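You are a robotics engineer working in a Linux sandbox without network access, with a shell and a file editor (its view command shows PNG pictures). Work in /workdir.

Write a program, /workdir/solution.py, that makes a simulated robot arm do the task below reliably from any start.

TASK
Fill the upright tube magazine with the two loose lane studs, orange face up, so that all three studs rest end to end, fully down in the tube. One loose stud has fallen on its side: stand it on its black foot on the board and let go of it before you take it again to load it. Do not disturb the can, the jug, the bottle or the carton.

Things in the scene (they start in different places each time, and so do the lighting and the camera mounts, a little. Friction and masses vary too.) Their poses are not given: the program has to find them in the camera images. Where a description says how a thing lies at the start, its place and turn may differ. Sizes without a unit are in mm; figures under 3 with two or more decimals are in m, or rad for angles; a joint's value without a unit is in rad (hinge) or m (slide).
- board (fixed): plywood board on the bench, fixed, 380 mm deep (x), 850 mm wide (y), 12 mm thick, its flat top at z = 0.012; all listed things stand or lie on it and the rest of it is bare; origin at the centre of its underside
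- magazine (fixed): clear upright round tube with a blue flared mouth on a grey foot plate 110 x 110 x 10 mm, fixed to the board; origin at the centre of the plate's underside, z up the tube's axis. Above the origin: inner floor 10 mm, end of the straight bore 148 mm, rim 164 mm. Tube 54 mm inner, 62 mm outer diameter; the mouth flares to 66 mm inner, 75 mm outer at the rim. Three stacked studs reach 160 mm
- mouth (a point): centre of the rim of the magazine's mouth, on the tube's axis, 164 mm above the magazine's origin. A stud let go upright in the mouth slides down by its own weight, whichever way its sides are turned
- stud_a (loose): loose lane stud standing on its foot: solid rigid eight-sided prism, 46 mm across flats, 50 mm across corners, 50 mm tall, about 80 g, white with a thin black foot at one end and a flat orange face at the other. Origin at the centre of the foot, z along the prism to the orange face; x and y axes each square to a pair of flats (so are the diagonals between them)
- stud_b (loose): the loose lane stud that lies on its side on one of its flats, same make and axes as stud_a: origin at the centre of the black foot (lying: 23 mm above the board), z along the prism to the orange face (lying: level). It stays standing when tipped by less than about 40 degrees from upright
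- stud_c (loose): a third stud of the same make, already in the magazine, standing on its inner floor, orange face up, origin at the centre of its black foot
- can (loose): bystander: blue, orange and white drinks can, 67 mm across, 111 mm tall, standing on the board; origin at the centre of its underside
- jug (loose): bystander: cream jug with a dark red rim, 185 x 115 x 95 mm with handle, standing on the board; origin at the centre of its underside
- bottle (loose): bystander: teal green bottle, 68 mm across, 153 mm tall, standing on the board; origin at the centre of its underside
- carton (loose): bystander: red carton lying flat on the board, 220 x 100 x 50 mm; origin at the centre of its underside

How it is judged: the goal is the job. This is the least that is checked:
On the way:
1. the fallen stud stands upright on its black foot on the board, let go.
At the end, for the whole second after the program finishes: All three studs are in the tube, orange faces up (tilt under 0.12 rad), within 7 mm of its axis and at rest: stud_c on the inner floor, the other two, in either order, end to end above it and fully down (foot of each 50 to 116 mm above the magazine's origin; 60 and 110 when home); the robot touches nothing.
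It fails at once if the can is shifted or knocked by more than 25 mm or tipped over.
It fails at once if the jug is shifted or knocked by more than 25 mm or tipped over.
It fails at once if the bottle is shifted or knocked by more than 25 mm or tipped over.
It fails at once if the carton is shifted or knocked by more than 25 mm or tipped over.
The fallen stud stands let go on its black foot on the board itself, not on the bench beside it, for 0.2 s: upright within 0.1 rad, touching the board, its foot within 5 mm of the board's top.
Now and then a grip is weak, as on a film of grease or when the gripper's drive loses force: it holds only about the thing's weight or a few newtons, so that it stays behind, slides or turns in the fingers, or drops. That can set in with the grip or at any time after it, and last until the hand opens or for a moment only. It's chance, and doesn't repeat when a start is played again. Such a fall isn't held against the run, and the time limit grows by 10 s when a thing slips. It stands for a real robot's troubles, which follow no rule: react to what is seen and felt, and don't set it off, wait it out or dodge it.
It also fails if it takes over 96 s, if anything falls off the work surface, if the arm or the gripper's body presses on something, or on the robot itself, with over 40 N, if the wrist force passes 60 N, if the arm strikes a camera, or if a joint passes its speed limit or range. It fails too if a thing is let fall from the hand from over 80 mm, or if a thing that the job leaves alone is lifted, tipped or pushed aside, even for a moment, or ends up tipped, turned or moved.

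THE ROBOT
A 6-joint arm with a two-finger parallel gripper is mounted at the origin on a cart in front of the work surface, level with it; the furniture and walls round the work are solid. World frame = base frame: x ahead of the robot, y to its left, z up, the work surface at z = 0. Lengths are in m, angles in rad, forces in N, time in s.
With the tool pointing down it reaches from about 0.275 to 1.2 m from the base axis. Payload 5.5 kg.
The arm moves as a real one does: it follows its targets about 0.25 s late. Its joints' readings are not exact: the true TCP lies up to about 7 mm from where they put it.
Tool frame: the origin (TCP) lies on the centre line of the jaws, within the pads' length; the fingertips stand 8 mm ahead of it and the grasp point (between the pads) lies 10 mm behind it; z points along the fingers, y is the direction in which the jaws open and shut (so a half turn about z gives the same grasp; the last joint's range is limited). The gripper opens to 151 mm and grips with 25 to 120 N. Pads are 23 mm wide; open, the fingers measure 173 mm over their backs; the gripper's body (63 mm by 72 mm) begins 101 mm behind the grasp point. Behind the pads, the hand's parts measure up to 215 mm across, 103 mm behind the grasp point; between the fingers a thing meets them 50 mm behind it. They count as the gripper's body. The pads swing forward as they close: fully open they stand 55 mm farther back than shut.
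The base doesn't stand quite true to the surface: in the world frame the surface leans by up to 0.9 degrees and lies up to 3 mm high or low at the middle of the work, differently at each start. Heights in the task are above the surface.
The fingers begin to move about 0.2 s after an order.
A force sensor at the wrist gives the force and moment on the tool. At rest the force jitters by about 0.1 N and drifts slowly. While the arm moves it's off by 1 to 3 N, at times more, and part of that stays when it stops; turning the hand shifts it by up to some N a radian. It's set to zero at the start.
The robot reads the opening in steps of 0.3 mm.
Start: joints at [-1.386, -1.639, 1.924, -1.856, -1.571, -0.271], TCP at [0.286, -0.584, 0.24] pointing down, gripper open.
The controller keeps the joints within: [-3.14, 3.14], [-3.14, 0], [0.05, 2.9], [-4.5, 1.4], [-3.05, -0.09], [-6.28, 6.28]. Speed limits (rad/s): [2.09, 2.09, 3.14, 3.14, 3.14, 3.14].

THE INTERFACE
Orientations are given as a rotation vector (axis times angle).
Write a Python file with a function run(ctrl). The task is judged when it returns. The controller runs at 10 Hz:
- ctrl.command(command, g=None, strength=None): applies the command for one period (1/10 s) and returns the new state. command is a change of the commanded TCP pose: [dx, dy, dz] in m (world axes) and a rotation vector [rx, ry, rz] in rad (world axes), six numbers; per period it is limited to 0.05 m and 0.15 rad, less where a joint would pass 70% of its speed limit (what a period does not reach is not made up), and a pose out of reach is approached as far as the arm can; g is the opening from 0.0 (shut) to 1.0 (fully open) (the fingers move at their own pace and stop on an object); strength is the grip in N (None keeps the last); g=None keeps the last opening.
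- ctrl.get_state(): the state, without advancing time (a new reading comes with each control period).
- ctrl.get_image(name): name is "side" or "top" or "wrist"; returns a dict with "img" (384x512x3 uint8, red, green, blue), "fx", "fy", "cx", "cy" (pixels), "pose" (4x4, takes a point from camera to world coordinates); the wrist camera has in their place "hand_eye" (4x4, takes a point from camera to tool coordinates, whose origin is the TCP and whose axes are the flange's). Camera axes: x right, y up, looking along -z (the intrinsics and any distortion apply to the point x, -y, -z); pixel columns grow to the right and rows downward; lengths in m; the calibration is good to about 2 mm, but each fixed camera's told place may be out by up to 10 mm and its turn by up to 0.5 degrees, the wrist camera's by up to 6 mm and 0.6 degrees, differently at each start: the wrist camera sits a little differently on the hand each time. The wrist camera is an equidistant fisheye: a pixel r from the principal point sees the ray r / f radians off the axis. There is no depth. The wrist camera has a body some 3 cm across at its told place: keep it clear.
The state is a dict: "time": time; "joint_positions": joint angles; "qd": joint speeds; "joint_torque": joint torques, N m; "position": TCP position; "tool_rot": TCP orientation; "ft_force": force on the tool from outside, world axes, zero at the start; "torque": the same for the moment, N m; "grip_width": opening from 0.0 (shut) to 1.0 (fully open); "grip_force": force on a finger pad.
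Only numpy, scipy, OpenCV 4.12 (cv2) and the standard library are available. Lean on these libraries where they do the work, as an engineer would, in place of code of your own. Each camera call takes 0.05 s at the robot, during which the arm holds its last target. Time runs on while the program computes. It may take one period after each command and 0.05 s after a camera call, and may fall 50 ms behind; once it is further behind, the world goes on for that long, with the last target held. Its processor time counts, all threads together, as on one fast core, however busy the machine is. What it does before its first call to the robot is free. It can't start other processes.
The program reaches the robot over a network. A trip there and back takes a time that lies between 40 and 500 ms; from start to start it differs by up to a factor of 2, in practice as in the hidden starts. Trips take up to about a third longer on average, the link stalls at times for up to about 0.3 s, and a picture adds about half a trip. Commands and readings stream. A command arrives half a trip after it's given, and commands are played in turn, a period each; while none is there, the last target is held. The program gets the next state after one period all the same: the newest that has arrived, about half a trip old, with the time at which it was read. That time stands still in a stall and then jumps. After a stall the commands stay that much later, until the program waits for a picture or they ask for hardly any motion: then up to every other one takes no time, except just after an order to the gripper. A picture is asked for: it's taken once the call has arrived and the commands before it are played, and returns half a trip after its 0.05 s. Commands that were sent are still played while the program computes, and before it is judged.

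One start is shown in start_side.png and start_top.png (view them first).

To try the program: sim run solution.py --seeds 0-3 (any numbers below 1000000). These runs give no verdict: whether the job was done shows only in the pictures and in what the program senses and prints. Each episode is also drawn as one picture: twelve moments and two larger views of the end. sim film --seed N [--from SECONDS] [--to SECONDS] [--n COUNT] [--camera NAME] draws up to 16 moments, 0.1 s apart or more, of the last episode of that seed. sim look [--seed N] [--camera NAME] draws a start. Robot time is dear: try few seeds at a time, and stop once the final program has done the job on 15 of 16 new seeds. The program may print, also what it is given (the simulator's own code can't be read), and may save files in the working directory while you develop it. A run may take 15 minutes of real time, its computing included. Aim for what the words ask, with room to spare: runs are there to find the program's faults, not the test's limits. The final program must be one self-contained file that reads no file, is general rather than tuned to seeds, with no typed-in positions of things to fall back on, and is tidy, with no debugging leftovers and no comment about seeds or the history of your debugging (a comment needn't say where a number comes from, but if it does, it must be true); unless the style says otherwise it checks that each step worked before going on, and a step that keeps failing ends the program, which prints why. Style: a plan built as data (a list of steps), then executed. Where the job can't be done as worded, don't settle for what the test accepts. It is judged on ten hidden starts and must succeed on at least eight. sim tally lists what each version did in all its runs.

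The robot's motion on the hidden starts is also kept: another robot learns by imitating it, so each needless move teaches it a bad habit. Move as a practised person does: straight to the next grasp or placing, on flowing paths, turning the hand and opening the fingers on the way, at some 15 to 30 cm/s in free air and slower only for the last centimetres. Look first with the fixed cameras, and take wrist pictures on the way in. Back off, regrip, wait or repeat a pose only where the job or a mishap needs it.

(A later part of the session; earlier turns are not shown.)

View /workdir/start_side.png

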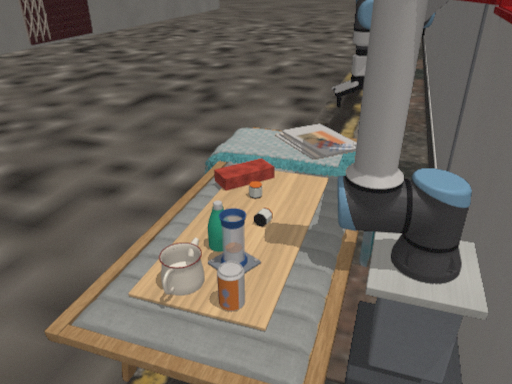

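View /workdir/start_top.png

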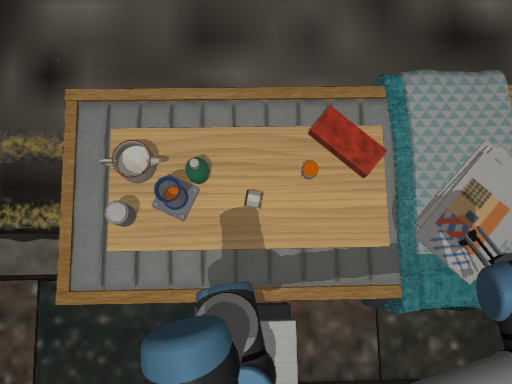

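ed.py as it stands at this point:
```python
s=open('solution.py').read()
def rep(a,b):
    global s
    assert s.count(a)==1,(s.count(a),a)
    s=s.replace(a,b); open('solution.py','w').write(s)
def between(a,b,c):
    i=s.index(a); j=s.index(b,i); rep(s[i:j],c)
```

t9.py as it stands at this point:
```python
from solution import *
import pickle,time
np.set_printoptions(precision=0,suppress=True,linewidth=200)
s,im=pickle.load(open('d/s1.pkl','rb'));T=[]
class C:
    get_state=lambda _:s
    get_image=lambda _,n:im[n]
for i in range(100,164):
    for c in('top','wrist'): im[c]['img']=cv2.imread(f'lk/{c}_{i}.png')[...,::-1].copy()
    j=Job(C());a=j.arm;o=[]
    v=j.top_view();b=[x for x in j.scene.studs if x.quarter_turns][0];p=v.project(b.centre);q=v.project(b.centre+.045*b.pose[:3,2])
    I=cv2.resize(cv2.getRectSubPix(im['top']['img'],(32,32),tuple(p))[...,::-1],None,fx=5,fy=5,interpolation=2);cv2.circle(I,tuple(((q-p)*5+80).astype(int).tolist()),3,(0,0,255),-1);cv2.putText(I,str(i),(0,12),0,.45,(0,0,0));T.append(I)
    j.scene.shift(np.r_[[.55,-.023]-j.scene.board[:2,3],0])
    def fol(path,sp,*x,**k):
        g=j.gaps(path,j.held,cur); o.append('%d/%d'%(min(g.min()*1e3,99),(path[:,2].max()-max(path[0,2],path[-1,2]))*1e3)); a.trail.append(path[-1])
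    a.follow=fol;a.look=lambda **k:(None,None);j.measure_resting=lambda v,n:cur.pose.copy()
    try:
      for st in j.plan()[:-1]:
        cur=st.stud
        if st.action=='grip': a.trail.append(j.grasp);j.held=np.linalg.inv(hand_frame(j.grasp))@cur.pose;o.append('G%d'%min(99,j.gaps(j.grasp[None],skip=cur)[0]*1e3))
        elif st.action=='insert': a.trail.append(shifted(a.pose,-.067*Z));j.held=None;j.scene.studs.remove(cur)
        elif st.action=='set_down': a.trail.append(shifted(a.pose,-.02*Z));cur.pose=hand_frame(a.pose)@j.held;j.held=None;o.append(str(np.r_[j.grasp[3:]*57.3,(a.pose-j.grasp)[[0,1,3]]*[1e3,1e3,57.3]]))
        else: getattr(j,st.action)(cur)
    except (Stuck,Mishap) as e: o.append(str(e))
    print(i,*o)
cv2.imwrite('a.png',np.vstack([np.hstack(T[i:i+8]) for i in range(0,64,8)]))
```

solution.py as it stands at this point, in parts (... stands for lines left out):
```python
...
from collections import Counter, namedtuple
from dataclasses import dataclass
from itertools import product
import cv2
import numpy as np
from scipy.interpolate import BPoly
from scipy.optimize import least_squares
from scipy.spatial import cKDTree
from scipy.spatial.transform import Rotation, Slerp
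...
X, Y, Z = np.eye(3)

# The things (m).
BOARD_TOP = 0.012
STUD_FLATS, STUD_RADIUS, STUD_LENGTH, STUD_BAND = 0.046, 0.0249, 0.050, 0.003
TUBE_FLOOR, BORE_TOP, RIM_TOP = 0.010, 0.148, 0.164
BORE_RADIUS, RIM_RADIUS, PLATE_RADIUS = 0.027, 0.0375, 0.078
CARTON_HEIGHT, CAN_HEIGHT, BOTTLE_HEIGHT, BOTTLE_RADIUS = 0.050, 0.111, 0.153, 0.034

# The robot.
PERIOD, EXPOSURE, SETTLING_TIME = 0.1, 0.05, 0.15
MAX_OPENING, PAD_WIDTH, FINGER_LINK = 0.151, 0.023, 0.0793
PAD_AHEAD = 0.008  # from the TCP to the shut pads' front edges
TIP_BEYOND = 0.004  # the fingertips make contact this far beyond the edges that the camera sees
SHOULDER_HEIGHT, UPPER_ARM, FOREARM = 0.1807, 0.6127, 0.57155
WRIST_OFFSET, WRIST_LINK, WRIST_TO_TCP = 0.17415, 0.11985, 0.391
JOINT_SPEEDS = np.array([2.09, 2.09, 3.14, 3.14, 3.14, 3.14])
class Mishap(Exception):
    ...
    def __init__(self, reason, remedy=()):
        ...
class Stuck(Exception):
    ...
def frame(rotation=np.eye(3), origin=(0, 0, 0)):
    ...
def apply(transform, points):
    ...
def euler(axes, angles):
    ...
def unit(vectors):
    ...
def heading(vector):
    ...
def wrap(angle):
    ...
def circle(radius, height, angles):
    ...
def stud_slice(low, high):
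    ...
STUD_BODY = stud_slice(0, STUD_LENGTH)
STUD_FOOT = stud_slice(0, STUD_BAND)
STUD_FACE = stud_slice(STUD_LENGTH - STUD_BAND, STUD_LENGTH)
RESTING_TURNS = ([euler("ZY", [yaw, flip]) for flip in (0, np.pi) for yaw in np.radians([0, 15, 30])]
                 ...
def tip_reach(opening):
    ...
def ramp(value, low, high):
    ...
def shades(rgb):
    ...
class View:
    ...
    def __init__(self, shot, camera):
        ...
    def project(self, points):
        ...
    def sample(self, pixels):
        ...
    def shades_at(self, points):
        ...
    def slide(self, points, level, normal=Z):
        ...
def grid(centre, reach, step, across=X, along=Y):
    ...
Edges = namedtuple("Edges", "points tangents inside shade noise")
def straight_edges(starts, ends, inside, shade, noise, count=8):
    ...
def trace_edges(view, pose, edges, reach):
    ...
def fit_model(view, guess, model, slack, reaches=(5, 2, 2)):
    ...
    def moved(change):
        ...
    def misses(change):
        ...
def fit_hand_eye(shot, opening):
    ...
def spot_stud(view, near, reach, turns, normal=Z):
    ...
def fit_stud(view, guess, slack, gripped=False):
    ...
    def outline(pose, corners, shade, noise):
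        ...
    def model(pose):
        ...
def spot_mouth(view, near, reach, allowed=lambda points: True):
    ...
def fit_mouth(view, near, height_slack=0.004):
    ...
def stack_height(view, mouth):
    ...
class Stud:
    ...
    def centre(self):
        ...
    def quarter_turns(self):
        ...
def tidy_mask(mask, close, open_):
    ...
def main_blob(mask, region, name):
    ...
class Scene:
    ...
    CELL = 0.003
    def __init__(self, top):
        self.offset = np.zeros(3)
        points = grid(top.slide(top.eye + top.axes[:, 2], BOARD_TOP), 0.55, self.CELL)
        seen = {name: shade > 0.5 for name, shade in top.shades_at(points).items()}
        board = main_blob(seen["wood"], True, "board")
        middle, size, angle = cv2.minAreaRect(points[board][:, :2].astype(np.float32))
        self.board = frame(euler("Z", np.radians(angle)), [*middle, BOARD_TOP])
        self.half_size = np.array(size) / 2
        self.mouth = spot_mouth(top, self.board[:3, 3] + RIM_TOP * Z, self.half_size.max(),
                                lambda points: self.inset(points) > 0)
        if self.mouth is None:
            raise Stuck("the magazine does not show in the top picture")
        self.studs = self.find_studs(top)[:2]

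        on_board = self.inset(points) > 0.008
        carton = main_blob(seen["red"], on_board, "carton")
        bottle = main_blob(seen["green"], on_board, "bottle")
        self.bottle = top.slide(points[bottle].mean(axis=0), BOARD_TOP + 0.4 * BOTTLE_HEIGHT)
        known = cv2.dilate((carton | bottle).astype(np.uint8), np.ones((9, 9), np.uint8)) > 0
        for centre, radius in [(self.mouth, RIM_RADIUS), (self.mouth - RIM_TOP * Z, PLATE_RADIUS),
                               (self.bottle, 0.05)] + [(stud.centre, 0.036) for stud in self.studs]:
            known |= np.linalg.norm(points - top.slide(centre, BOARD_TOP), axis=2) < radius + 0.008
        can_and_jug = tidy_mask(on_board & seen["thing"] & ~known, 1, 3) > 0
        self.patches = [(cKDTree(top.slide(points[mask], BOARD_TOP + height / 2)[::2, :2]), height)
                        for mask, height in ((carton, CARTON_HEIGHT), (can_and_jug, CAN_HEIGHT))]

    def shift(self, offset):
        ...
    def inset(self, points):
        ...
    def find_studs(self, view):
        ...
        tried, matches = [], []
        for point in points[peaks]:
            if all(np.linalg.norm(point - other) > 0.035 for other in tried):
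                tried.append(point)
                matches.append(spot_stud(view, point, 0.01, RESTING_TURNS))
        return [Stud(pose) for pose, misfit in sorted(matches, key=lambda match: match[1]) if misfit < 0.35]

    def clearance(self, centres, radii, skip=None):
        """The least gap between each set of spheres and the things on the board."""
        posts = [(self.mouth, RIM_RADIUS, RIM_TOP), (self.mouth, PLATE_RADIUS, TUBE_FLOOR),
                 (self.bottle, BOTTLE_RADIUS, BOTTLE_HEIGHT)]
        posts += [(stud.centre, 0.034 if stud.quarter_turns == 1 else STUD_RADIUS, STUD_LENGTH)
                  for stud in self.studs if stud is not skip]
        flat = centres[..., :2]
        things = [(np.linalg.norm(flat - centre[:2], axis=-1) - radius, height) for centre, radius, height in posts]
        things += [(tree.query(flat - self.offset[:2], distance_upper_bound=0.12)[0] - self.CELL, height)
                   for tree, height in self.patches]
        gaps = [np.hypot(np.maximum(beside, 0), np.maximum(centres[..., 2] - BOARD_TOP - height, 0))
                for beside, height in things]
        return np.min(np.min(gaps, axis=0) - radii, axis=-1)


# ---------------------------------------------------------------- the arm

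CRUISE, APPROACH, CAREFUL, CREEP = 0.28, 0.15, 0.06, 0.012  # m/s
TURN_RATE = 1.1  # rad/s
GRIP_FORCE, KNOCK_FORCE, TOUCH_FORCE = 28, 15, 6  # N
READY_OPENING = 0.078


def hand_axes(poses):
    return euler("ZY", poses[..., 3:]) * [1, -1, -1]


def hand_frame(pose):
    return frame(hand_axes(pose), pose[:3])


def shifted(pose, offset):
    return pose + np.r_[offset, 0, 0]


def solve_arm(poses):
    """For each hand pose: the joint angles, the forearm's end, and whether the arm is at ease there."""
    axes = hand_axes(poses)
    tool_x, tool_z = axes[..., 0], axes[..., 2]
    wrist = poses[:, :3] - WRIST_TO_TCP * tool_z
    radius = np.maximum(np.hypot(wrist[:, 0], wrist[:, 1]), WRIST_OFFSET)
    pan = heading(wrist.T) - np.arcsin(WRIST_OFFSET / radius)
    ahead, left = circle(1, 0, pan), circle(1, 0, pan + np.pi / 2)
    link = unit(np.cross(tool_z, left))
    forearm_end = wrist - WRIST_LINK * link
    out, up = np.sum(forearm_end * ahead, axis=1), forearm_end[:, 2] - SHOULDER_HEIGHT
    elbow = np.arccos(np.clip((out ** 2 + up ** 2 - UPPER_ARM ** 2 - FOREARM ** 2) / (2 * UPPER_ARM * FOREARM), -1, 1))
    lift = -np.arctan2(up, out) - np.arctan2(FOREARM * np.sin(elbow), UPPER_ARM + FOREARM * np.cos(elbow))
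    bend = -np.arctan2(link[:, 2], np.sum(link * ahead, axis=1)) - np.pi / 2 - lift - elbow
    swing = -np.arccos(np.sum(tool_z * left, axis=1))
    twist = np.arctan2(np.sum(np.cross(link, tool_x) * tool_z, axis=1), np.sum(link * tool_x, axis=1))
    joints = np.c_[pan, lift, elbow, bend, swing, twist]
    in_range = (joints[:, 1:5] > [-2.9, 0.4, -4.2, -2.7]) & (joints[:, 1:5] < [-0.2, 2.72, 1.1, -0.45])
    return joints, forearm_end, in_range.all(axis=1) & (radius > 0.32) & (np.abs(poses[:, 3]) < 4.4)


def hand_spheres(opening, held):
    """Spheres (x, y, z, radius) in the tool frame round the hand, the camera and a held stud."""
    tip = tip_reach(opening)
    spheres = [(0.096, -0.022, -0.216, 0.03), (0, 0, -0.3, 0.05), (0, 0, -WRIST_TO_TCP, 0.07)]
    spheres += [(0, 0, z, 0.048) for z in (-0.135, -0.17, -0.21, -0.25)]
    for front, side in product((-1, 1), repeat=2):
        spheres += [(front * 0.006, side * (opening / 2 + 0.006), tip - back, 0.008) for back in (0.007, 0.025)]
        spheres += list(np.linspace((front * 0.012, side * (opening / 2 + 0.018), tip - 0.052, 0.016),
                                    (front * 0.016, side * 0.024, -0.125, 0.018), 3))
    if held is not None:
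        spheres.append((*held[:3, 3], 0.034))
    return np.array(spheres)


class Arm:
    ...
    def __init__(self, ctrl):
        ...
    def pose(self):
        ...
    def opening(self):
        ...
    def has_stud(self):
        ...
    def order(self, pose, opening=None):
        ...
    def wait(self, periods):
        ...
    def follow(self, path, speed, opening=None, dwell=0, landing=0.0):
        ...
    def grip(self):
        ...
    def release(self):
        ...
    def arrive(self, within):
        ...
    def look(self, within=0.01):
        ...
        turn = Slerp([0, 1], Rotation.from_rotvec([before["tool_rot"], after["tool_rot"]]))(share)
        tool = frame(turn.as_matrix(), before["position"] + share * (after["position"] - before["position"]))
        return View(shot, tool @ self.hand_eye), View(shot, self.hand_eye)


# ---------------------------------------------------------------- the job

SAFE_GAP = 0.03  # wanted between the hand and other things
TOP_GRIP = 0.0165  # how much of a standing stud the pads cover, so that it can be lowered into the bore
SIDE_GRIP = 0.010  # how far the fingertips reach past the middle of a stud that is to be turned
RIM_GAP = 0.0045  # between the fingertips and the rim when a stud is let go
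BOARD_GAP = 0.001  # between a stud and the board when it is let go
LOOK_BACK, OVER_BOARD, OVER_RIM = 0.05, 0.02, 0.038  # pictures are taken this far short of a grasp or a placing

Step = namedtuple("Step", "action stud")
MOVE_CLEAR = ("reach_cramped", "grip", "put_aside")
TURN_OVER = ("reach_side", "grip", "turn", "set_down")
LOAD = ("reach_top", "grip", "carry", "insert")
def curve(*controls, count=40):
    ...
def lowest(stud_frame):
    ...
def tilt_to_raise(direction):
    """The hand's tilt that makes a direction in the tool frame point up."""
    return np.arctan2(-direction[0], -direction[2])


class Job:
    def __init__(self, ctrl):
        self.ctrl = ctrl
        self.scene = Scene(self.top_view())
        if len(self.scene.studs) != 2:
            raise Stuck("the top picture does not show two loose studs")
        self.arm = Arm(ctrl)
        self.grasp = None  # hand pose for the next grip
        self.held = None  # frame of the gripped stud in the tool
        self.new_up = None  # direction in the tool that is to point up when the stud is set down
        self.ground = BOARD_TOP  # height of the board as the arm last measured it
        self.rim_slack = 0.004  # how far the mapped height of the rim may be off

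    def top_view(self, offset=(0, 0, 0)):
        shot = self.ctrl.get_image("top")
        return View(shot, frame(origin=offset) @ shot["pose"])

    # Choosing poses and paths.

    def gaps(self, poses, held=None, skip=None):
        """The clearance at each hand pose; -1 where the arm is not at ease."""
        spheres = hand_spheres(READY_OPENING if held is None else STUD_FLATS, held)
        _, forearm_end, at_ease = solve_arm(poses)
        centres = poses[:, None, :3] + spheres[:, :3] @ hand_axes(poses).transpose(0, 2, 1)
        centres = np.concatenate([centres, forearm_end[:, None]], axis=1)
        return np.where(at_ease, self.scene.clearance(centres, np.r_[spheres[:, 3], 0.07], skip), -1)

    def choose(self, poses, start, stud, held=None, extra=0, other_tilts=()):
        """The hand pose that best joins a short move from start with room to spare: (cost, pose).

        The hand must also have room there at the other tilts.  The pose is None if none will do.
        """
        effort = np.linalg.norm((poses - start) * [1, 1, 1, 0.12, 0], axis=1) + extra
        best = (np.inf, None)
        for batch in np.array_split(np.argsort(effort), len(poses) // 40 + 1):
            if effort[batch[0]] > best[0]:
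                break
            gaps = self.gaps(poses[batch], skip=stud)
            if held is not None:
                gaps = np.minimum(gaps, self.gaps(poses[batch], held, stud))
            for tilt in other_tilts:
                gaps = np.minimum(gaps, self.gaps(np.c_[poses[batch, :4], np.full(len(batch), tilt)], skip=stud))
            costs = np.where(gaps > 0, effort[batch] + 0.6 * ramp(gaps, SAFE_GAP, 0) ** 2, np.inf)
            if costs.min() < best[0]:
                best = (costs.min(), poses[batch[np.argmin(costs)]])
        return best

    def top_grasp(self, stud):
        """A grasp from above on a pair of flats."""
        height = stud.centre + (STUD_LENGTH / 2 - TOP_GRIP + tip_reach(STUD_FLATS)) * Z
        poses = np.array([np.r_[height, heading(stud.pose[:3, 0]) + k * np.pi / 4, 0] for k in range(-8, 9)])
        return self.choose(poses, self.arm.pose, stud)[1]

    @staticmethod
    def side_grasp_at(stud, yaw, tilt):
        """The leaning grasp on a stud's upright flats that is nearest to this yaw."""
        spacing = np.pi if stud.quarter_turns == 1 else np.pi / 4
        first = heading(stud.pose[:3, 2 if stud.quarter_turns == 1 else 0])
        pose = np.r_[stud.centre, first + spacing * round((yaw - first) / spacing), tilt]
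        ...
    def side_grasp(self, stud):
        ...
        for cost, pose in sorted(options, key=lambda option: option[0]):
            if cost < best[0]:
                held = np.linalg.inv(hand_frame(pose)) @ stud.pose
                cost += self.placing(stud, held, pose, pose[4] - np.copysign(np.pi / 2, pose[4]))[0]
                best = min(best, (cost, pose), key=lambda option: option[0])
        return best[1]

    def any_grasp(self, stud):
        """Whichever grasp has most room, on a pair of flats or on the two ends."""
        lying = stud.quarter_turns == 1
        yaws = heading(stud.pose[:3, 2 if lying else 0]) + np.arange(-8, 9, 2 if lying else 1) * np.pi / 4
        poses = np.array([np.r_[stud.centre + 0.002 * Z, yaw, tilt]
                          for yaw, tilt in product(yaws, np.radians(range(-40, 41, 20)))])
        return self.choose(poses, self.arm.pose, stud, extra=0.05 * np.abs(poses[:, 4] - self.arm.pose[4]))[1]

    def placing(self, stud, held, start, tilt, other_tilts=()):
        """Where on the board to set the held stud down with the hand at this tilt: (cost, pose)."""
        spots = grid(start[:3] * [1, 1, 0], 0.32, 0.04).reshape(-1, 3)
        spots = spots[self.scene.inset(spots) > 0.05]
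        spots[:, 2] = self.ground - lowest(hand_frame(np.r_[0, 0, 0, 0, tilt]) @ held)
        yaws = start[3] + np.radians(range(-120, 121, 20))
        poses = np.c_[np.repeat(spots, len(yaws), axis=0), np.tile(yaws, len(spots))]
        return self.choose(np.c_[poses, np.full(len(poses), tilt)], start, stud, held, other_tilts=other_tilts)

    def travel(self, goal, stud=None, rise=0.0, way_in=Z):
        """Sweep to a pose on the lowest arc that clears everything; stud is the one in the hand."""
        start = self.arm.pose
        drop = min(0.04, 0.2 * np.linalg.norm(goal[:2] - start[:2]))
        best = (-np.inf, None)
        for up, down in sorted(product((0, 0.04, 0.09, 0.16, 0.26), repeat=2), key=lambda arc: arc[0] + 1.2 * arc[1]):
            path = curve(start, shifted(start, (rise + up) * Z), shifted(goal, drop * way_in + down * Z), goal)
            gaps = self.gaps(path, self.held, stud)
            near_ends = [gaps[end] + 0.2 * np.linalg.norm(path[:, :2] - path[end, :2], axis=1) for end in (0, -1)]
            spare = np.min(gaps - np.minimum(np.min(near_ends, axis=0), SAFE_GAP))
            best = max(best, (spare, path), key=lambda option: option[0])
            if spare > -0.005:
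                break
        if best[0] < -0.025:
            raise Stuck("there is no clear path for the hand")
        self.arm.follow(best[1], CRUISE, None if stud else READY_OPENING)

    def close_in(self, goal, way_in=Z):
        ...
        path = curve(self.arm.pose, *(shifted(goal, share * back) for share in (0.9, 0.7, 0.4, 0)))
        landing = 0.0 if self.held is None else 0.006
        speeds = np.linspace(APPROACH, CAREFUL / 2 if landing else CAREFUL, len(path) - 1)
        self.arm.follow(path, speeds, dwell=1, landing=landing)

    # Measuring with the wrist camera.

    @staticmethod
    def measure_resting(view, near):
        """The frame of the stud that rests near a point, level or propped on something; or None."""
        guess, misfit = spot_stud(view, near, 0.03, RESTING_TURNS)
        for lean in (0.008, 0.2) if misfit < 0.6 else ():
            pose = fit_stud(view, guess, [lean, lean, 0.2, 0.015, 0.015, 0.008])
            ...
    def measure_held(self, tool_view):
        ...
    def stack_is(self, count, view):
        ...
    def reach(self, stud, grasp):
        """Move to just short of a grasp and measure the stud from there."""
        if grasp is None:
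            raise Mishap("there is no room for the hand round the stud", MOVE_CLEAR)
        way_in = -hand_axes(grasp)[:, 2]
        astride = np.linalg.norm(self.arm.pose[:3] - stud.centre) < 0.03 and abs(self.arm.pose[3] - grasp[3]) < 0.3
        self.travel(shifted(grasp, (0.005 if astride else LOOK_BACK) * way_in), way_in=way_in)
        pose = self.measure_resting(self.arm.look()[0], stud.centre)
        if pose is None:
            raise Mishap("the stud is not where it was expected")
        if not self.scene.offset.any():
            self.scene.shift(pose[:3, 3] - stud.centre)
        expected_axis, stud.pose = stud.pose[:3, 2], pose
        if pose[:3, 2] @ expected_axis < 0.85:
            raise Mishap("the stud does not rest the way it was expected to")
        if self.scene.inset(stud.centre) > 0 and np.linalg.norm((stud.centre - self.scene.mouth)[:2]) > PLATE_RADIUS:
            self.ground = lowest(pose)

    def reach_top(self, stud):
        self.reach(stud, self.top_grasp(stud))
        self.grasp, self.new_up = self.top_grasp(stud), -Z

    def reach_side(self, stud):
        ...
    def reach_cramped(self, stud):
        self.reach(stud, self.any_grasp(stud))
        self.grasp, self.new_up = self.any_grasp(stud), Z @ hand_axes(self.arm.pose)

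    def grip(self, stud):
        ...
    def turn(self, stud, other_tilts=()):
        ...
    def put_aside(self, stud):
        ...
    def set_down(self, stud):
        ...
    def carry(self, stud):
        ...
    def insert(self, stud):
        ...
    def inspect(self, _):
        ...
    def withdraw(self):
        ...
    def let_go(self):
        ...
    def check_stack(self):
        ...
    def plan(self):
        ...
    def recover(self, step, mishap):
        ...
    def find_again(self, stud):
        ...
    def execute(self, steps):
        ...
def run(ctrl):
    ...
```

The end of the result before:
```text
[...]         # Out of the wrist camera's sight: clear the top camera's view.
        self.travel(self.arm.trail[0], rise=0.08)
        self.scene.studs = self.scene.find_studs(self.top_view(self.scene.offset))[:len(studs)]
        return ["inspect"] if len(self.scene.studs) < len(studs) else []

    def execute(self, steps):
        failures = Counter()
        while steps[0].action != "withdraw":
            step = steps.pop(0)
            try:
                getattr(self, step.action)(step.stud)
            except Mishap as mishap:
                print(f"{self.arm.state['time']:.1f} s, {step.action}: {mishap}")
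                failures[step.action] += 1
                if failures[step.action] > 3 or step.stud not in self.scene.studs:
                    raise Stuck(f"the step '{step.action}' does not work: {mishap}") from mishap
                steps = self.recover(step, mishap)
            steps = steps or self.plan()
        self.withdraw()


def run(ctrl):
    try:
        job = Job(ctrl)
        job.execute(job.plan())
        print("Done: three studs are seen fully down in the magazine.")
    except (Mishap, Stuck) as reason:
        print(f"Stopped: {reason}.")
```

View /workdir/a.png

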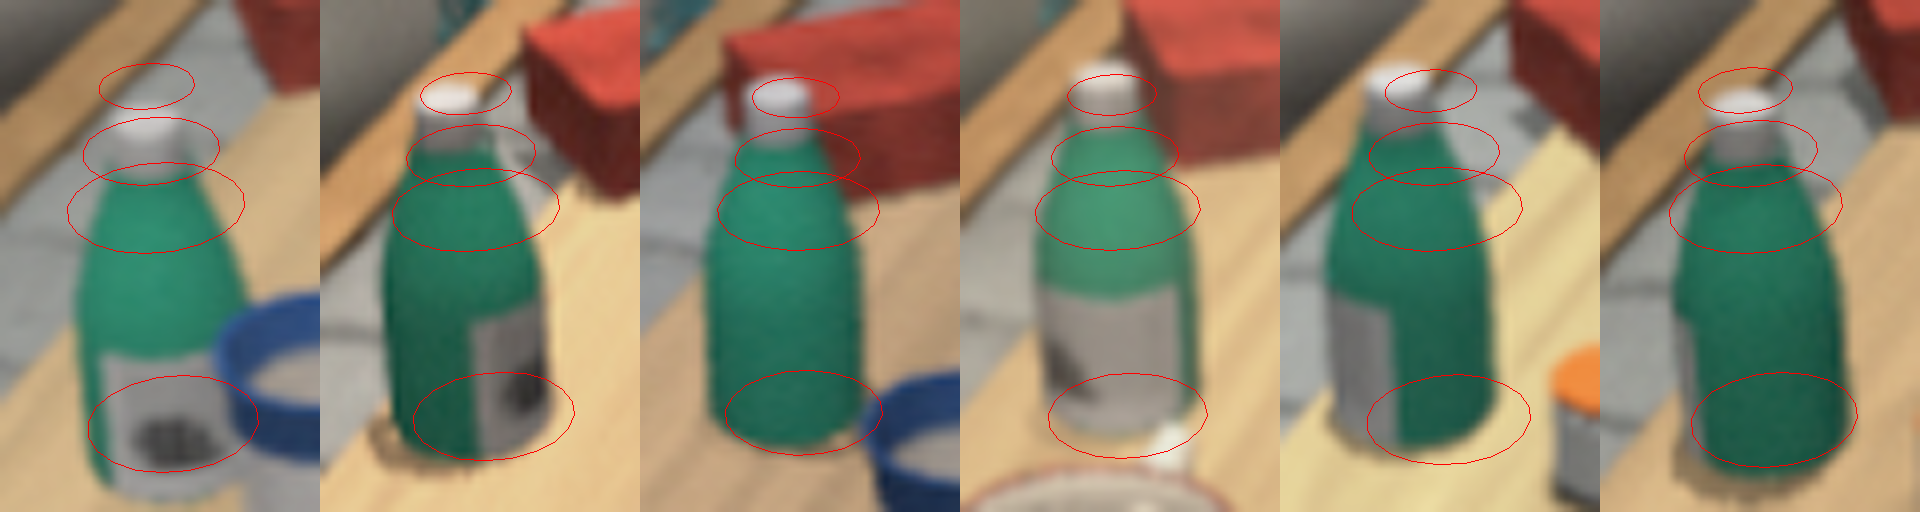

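```bash
cd /workdir; python3 - <<'E'
from ed import *
rep('CARTON_HEIGHT, CAN_HEIGHT, BOTTLE_HEIGHT, BOTTLE_RADIUS = 0.050, 0.111, 0.153, 0.034','''CARTON_HEIGHT, CAN_HEIGHT = 0.050, 0.111
BOTTLE_HEIGHT, BOTTLE_SHOULDER, BOTTLE_RADIUS, NECK_RADIUS = 0.153, 0.115, 0.034, 0.022''')
rep('(self.bottle, BOTTLE_RADIUS, BOTTLE_HEIGHT)]','(self.bottle, BOTTLE_RADIUS, BOTTLE_SHOULDER), (self.bottle, NECK_RADIUS, BOTTLE_HEIGHT)]')
between('        self.patches = ','    def shift','''        carton &= tidy_mask(top.shades_at(points + CARTON_HEIGHT * Z)["red"] > 0.5, 3, 1) > 0
        self.patches = [(cKDTree(points[carton][::2, :2]), CARTON_HEIGHT),
                        (cKDTree(top.slide(points[can_and_jug], BOARD_TOP + CAN_HEIGHT / 2)[::2, :2]), CAN_HEIGHT)]

''')
rep('READY_OPENING = 0.078','READY_OPENING = 0.070')
rep('''    spheres += [(0, 0, z, 0.048) for z in (-0.135, -0.17, -0.21, -0.25)]
    for front, side in product((-1, 1), repeat=2):
''','''    spheres += [(0, 0, z, 0.048) for z in (-0.16, -0.2, -0.25)]
    for front, side in product((-1, 1), repeat=2):
''')
rep('(front * 0.016, side * 0.024, -0.125, 0.018)','(front * 0.018, side * 0.022, -0.125, 0.022)')
rep('''def solve_arm(poses):
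    """For each hand pose: the joint angles, the forearm's end, and whether the arm is at ease there."""''','''def solve_arm(poses):
    """For each hand pose: the joint angles, the forearm's end, and the least angle left to an awkward posture."""''')
between('    in_range = ','\n\ndef hand_spheres','''    to_limits = np.minimum(joints[:, 1:5] - [-3.0, 0.3, -4.35, -2.87], [-0.15, 2.8, 1.25, -0.27] - joints[:, 1:5])
    to_base = 0.72 - np.arcsin(WRIST_OFFSET / radius)
    return joints, forearm_end, np.c_[to_limits, to_base, 4.6 - np.abs(poses[:, 3])].min(axis=1)
''')
rep('''skip=None):
        """The clearance at each hand pose; -1 where the arm is not at ease."""''','''skip=None, ease=0.14):
        """The clearance at each hand pose; -1 where the arm is within ease (rad) of an awkward posture."""''')
rep('_, forearm_end, at_ease =','_, forearm_end, angle_left =')
rep('np.where(at_ease, self.scene.clearance(centres, np.r_[spheres[:, 3], 0.07], skip), -1)','np.where(angle_left > ease, self.scene.clearance(centres, np.r_[spheres[:, 3], 0.07], skip), -1)')
rep('self.gaps(path, self.held, stud)','self.gaps(path, self.held, stud, ease=0)')
rep('''        self.travel(shifted(grasp, (0.005 if astride else LOOK_BACK) * way_in), way_in=way_in)
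''','''        lookout = shifted(grasp, (0.003 if astride else LOOK_BACK) * way_in)
        first_look = not self.scene.offset.any()
        while first_look and lookout[2] < RIM_TOP + SAFE_GAP and self.gaps(lookout[None], skip=stud)[0] < SAFE_GAP:
            lookout[2] += 0.01  # the map still has the top camera's error in it
        self.travel(lookout, way_in=way_in)
''')
rep('if not self.scene.offset.any():\n            self.scene.shift','if first_look:\n            self.scene.shift')
between('    def top_grasp','    @staticmethod','''    def top_grasp(self, stud, max_turn=np.pi):
        """A grasp from above on a pair of flats."""
        point = stud.centre + (STUD_LENGTH / 2 - TOP_GRIP + tip_reach(STUD_FLATS)) * Z
        poses = np.array([np.r_[point, yaw, 0] for yaw in self.square_yaws(stud, max_turn)])
        return self.choose(poses, np.r_[point, self.arm.pose[3:]], stud)[1]

''')
rep('    def top_grasp','''    def square_yaws(self, stud, max_turn):
        """The yaws, within max_turn of the present one, that set the jaws square to two faces of a stud."""
        axis, count = (2, 4) if stud.quarter_turns == 1 else (0, 8)
        turns = wrap(heading(stud.pose[:3, axis]) + np.arange(count) * 2 * np.pi / count - self.arm.pose[3])
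        return self.arm.pose[3] + turns[np.abs(turns) <= max(max_turn, np.abs(turns).min())]

    def top_grasp''')
between('    def any_grasp','    def placing','''    def any_grasp(self, stud, max_turn=np.pi, tilts=(-0.7, -0.35, 0, 0.35, 0.7)):
        """Whichever grasp has most room, on a pair of flats or on the two ends."""
        point = stud.centre + 0.002 * Z
        poses = np.array([np.r_[point, yaw, tilt] for yaw, tilt in product(self.square_yaws(stud, max_turn), tilts)])
        return self.choose(poses, np.r_[point, self.arm.pose[3:]], stud, extra=0.05 * np.abs(poses[:, 4]))[1]

''')
rep('self.new_up = self.top_grasp(stud), -Z','self.new_up = self.top_grasp(stud, max_turn=0), -Z')
rep('self.grasp, self.new_up = self.any_grasp(stud), Z @ hand_axes(self.arm.pose)','self.grasp = self.any_grasp(stud, max_turn=0, tilts=self.arm.pose[4:])\n        self.new_up = Z @ hand_axes(self.arm.pose)')
rep('np.where(gaps > 0, effort','np.where(gaps > LEAST_GAP, effort')
rep('SAFE_GAP = 0.03  # wanted between','SAFE_GAP, LEAST_GAP = 0.03, 0.003  # wanted, and needed, between')
E
sed -i 's/j.gaps(path,j.held,cur)/j.gaps(path,j.held,cur,0)/' t9.py; python3 t9.py | grep -E "there|G-?[0-9] |G1[0-9] | -?[0-9]/| [123]5\.|/[0-9]{3}|/[6-9][0-9]|^1(05|21|23|29|48)"
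```

```text
100 99/0 G99 28/10 8/35 G37 48/7 [-84.  45.   0.   0.   0.] 35/0 G47 29/22
101 99/0 G94 28/7 8/24 G91 33/7 [-96.  45.   0.   0.   0.] 30/0 G87 29/10
102 99/0 G99 28/7 8/10 G22 20/7 [-36.  35.   0.   0. -20.] 52/0 G51 29/7
103 46/0 G42 28/25 8/24 G99 43/10 [-120.   45.  -40.    0.    0.] 31/0 G99 28/7
104 81/0 G66 28/7 8/24 G64 64/7 [-84.  45.   0.   0.   0.] 99/0 G99 29/7
105 71/0 G67 28/7 8/14 G8 8/13 [-36.  25.   0. -80. -20.] 40/0 G40 29/10
106 49/0 G29 26/7 8/29 G28 28/10 [-84.  45. -40.   0.   0.] 59/0 G62 29/7
107 78/0 G59 28/7 8/24 G67 67/10 [-48.  45.  40.   0. -20.] 83/0 G83 28/7
108 96/0 G93 28/10 8/9 G99 77/7 [-132.   45.    0.    0.    0.] 64/0 G97 29/7
109 99/0 G99 28/7 8/12 G13 13/12 [-48.  45. -40. -40. -20.] 31/0 G52 28/25
110 55/0 G38 25/14 8/29 G26 26/7 [-84.  45.   0.   0.   0.] 59/0 G75 29/7
111 55/0 G38 25/10 8/7 G26 26/10 [-36.  45.  40.   0. -20.] 65/0 G71 29/7
112 84/0 G81 28/10 8/15 G24 22/7 [-60.  35.   0.   0.  20.] 28/0 G57 28/15
113 21/0 G21 9/8 8/7 G37 48/7 [-84.  45.   0.   0.   0.] 48/0 G48 29/7
114 45/0 G38 14/25 8/9 G60 68/7 [-36.  45.   0.   0.  40.] 99/0 G99 29/7
115 99/0 G98 28/7 8/52 G73 78/7 [-72.  45.   0.   0.   0.] 59/0 G77 28/9
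116 52/0 G44 27/21 8/7 G46 38/10 [-120.   45.  -40.    0.   20.] 33/0 G93 29/7
117 62/0 G41 28/7 8/29 G26 26/12 [-48.  45.  40. -40.   0.] 46/0 G62 27/15
118 42/0 G37 26/21 8/9 G31 31/7 [-72.  45.   0.   0. -20.] 80/0 G99 28/7
119 93/0 G72 28/7 8/9 G97 36/13 [-120.   45.    0.  -80.  -20.] 30/0 G99 28/7
120 68/0 G54 27/10 8/24 G91 46/10 [-132.   45.    0.  -40.  -20.] 41/0 G99 28/10
121 48/0 G37 27/31 8/8 G28 28/7 [132. -25.   0.   0. -20.] 63/0 G80 28/10
122 40/0 G24 14/31 8/9 G36 43/12 [-84.  45. -40.  40.   0.] 44/0 G49 29/7
123 98/0 G96 28/7 there is no room for the hand round the stud
124 27/0 G12 10/20 8/32 G12 17/10 [-72.  15. -40.   0.   0.] 26/0 G61 28/10
125 56/0 G36 28/57 there is no room for the hand round the stud
126 65/0 G45 28/7 8/7 G42 47/10 [-108.   45.  -40.    0.    0.] 59/0 G95 28/7
127 50/0 G30 27/7 8/9 G47 40/12 [-96.  45. -40. -40.   0.] 28/0 G99 29/7
128 75/0 G66 26/9 8/24 G73 68/7 [-120.   45.    0.    0.    0.] 53/0 G78 28/7
129 36/0 G24 23/7 8/11 G7 9/50 [-72.  15. -40. -40.  80.] 79/0 G78 28/7
130 58/0 G37 28/7 8/24 G87 38/12 [-96.  45.  40. -40. -40.] 36/0 G99 28/10
131 99/0 G99 28/7 8/30 G20 5/13 [-144.   15.    0.  -80.  -40.] 35/0 G68 27/9
132 52/0 G50 25/8 8/9 G83 50/7 [-120.   45.    0.    0.    0.] 37/0 G99 28/7
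133 71/0 G68 28/10 8/24 G62 68/7 [-108.   45.    0.    0.    0.] 53/0 G62 28/7
134 99/0 G92 28/9 8/7 G99 39/7 [-156.   45.    0.    0.    0.] 27/0 G91 29/7
135 34/9 G40 28/10 8/29 G39 39/7 [-84.  45.   0.   0.   0.] 32/0 G57 26/31
136 91/0 G99 28/7 8/9 G56 65/7 [-72.  45.   0.   0. -20.] 80/0 G79 28/7
137 56/0 G40 20/10 8/27 G11 20/10 [-60.  45.   0. -40. -20.] 26/0 G50 28/22
138 90/0 G73 28/7 8/9 G51 34/7 [-120.   45.    0.    0.    0.] 26/0 G44 28/22
139 54/0 G33 25/19 8/9 G99 36/7 [-96.  45.   0.   0.   0.] 24/0 G99 28/7
140 92/0 G72 28/7 8/25 G43 26/14 [-144.   35.  -80.   40.   40.] 34/0 G80 28/10
141 62/0 G41 28/7 8/9 G99 28/7 [-132.   45.    0.    0.    0.] 22/0 G99 29/7
142 99/0 G99 28/7 8/24 G77 38/14 [-120.   45.  -40.  -80.   20.] 27/0 G99 29/7
143 99/0 G99 28/7 8/29 G21 22/10 [-24.  45.  40.   0. -20.] 70/0 G69 28/7
144 57/0 G36 28/7 8/8 G99 43/10 [-156.   25.   40.    0.    0.] 37/0 G99 29/7
145 99/0 G90 28/7 8/52 G34 35/10 [-96.  45.   0. -40.  20.] 31/0 G58 25/19
146 45/0 G40 27/21 8/24 G70 39/7 [-84.  45.   0.   0.   0.] 27/0 G99 28/7
147 42/0 G37 26/21 8/7 G26 26/10 [-36.  45.  40.   0. -20.] 72/0 G70 29/7
148 53/0 G49 25/10 8/27 G4 8/17 [-72.  15.  40. 120.   0.] 59/0 G58 28/10
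149 33/0 G29 10/8 8/24 G40 39/7 [ 36. -45.   0.   0.   0.] 24/0 G42 28/7
150 57/0 G41 26/10 8/12 G26 26/7 [-60.  45.   0.   0.   0.] 37/0 G38 27/7
151 44/0 G38 9/8 8/30 G30 31/7 [-24.  35.   0.   0.  60.] 47/0 G49 28/7
152 95/0 G76 28/7 8/24 G52 52/10 [-84.  45. -40.   0.   0.] 50/0 G99 29/10
153 99/0 G85 28/7 8/29 G23 24/40 [-60.  45. -40.   0.   0.] 28/0 G28 28/10
154 34/0 G32 14/25 8/24 G26 26/12 [-48.  45.  40.  40. -20.] 87/0 G94 28/7
155 99/0 G99 28/7 8/8 G14 24/10 [-132.   15.    0.   40.  -20.] 32/0 G55 28/7
156 57/0 G40 12/10 8/29 G26 26/13 [-72.  45.   0. -80.   0.] 37/0 G99 27/7
157 66/0 G46 28/7 8/24 G35 25/7 [-48.  45.   0.   0. -20.] 25/0 G54 28/22
158 34/0 G28 26/26 8/9 G99 83/7 [-132.   45.    0.    0.    0.] 69/0 G92 29/7
159 84/0 G71 28/14 8/29 G34 34/7 [-72.  45.   0.   0.   0.] 36/0 G36 26/7
160 31/0 G30 25/9 8/9 G99 35/7 [-120.   45.    0.    0.    0.] 30/0 G99 28/7
161 24/0 G24 20/25 8/9 G65 65/7 [-84.  45.   0.   0.   0.] 99/0 G99 29/7
162 99/0 G93 28/7 8/9 G19 27/12 [-96.  45. -40. -40. -20.] 27/0 G61 29/9
163 99/0 G82 28/7 8/24 G62 55/10 [-48.  45.  40.   0.   0.] 49/0 G51 28/9
```

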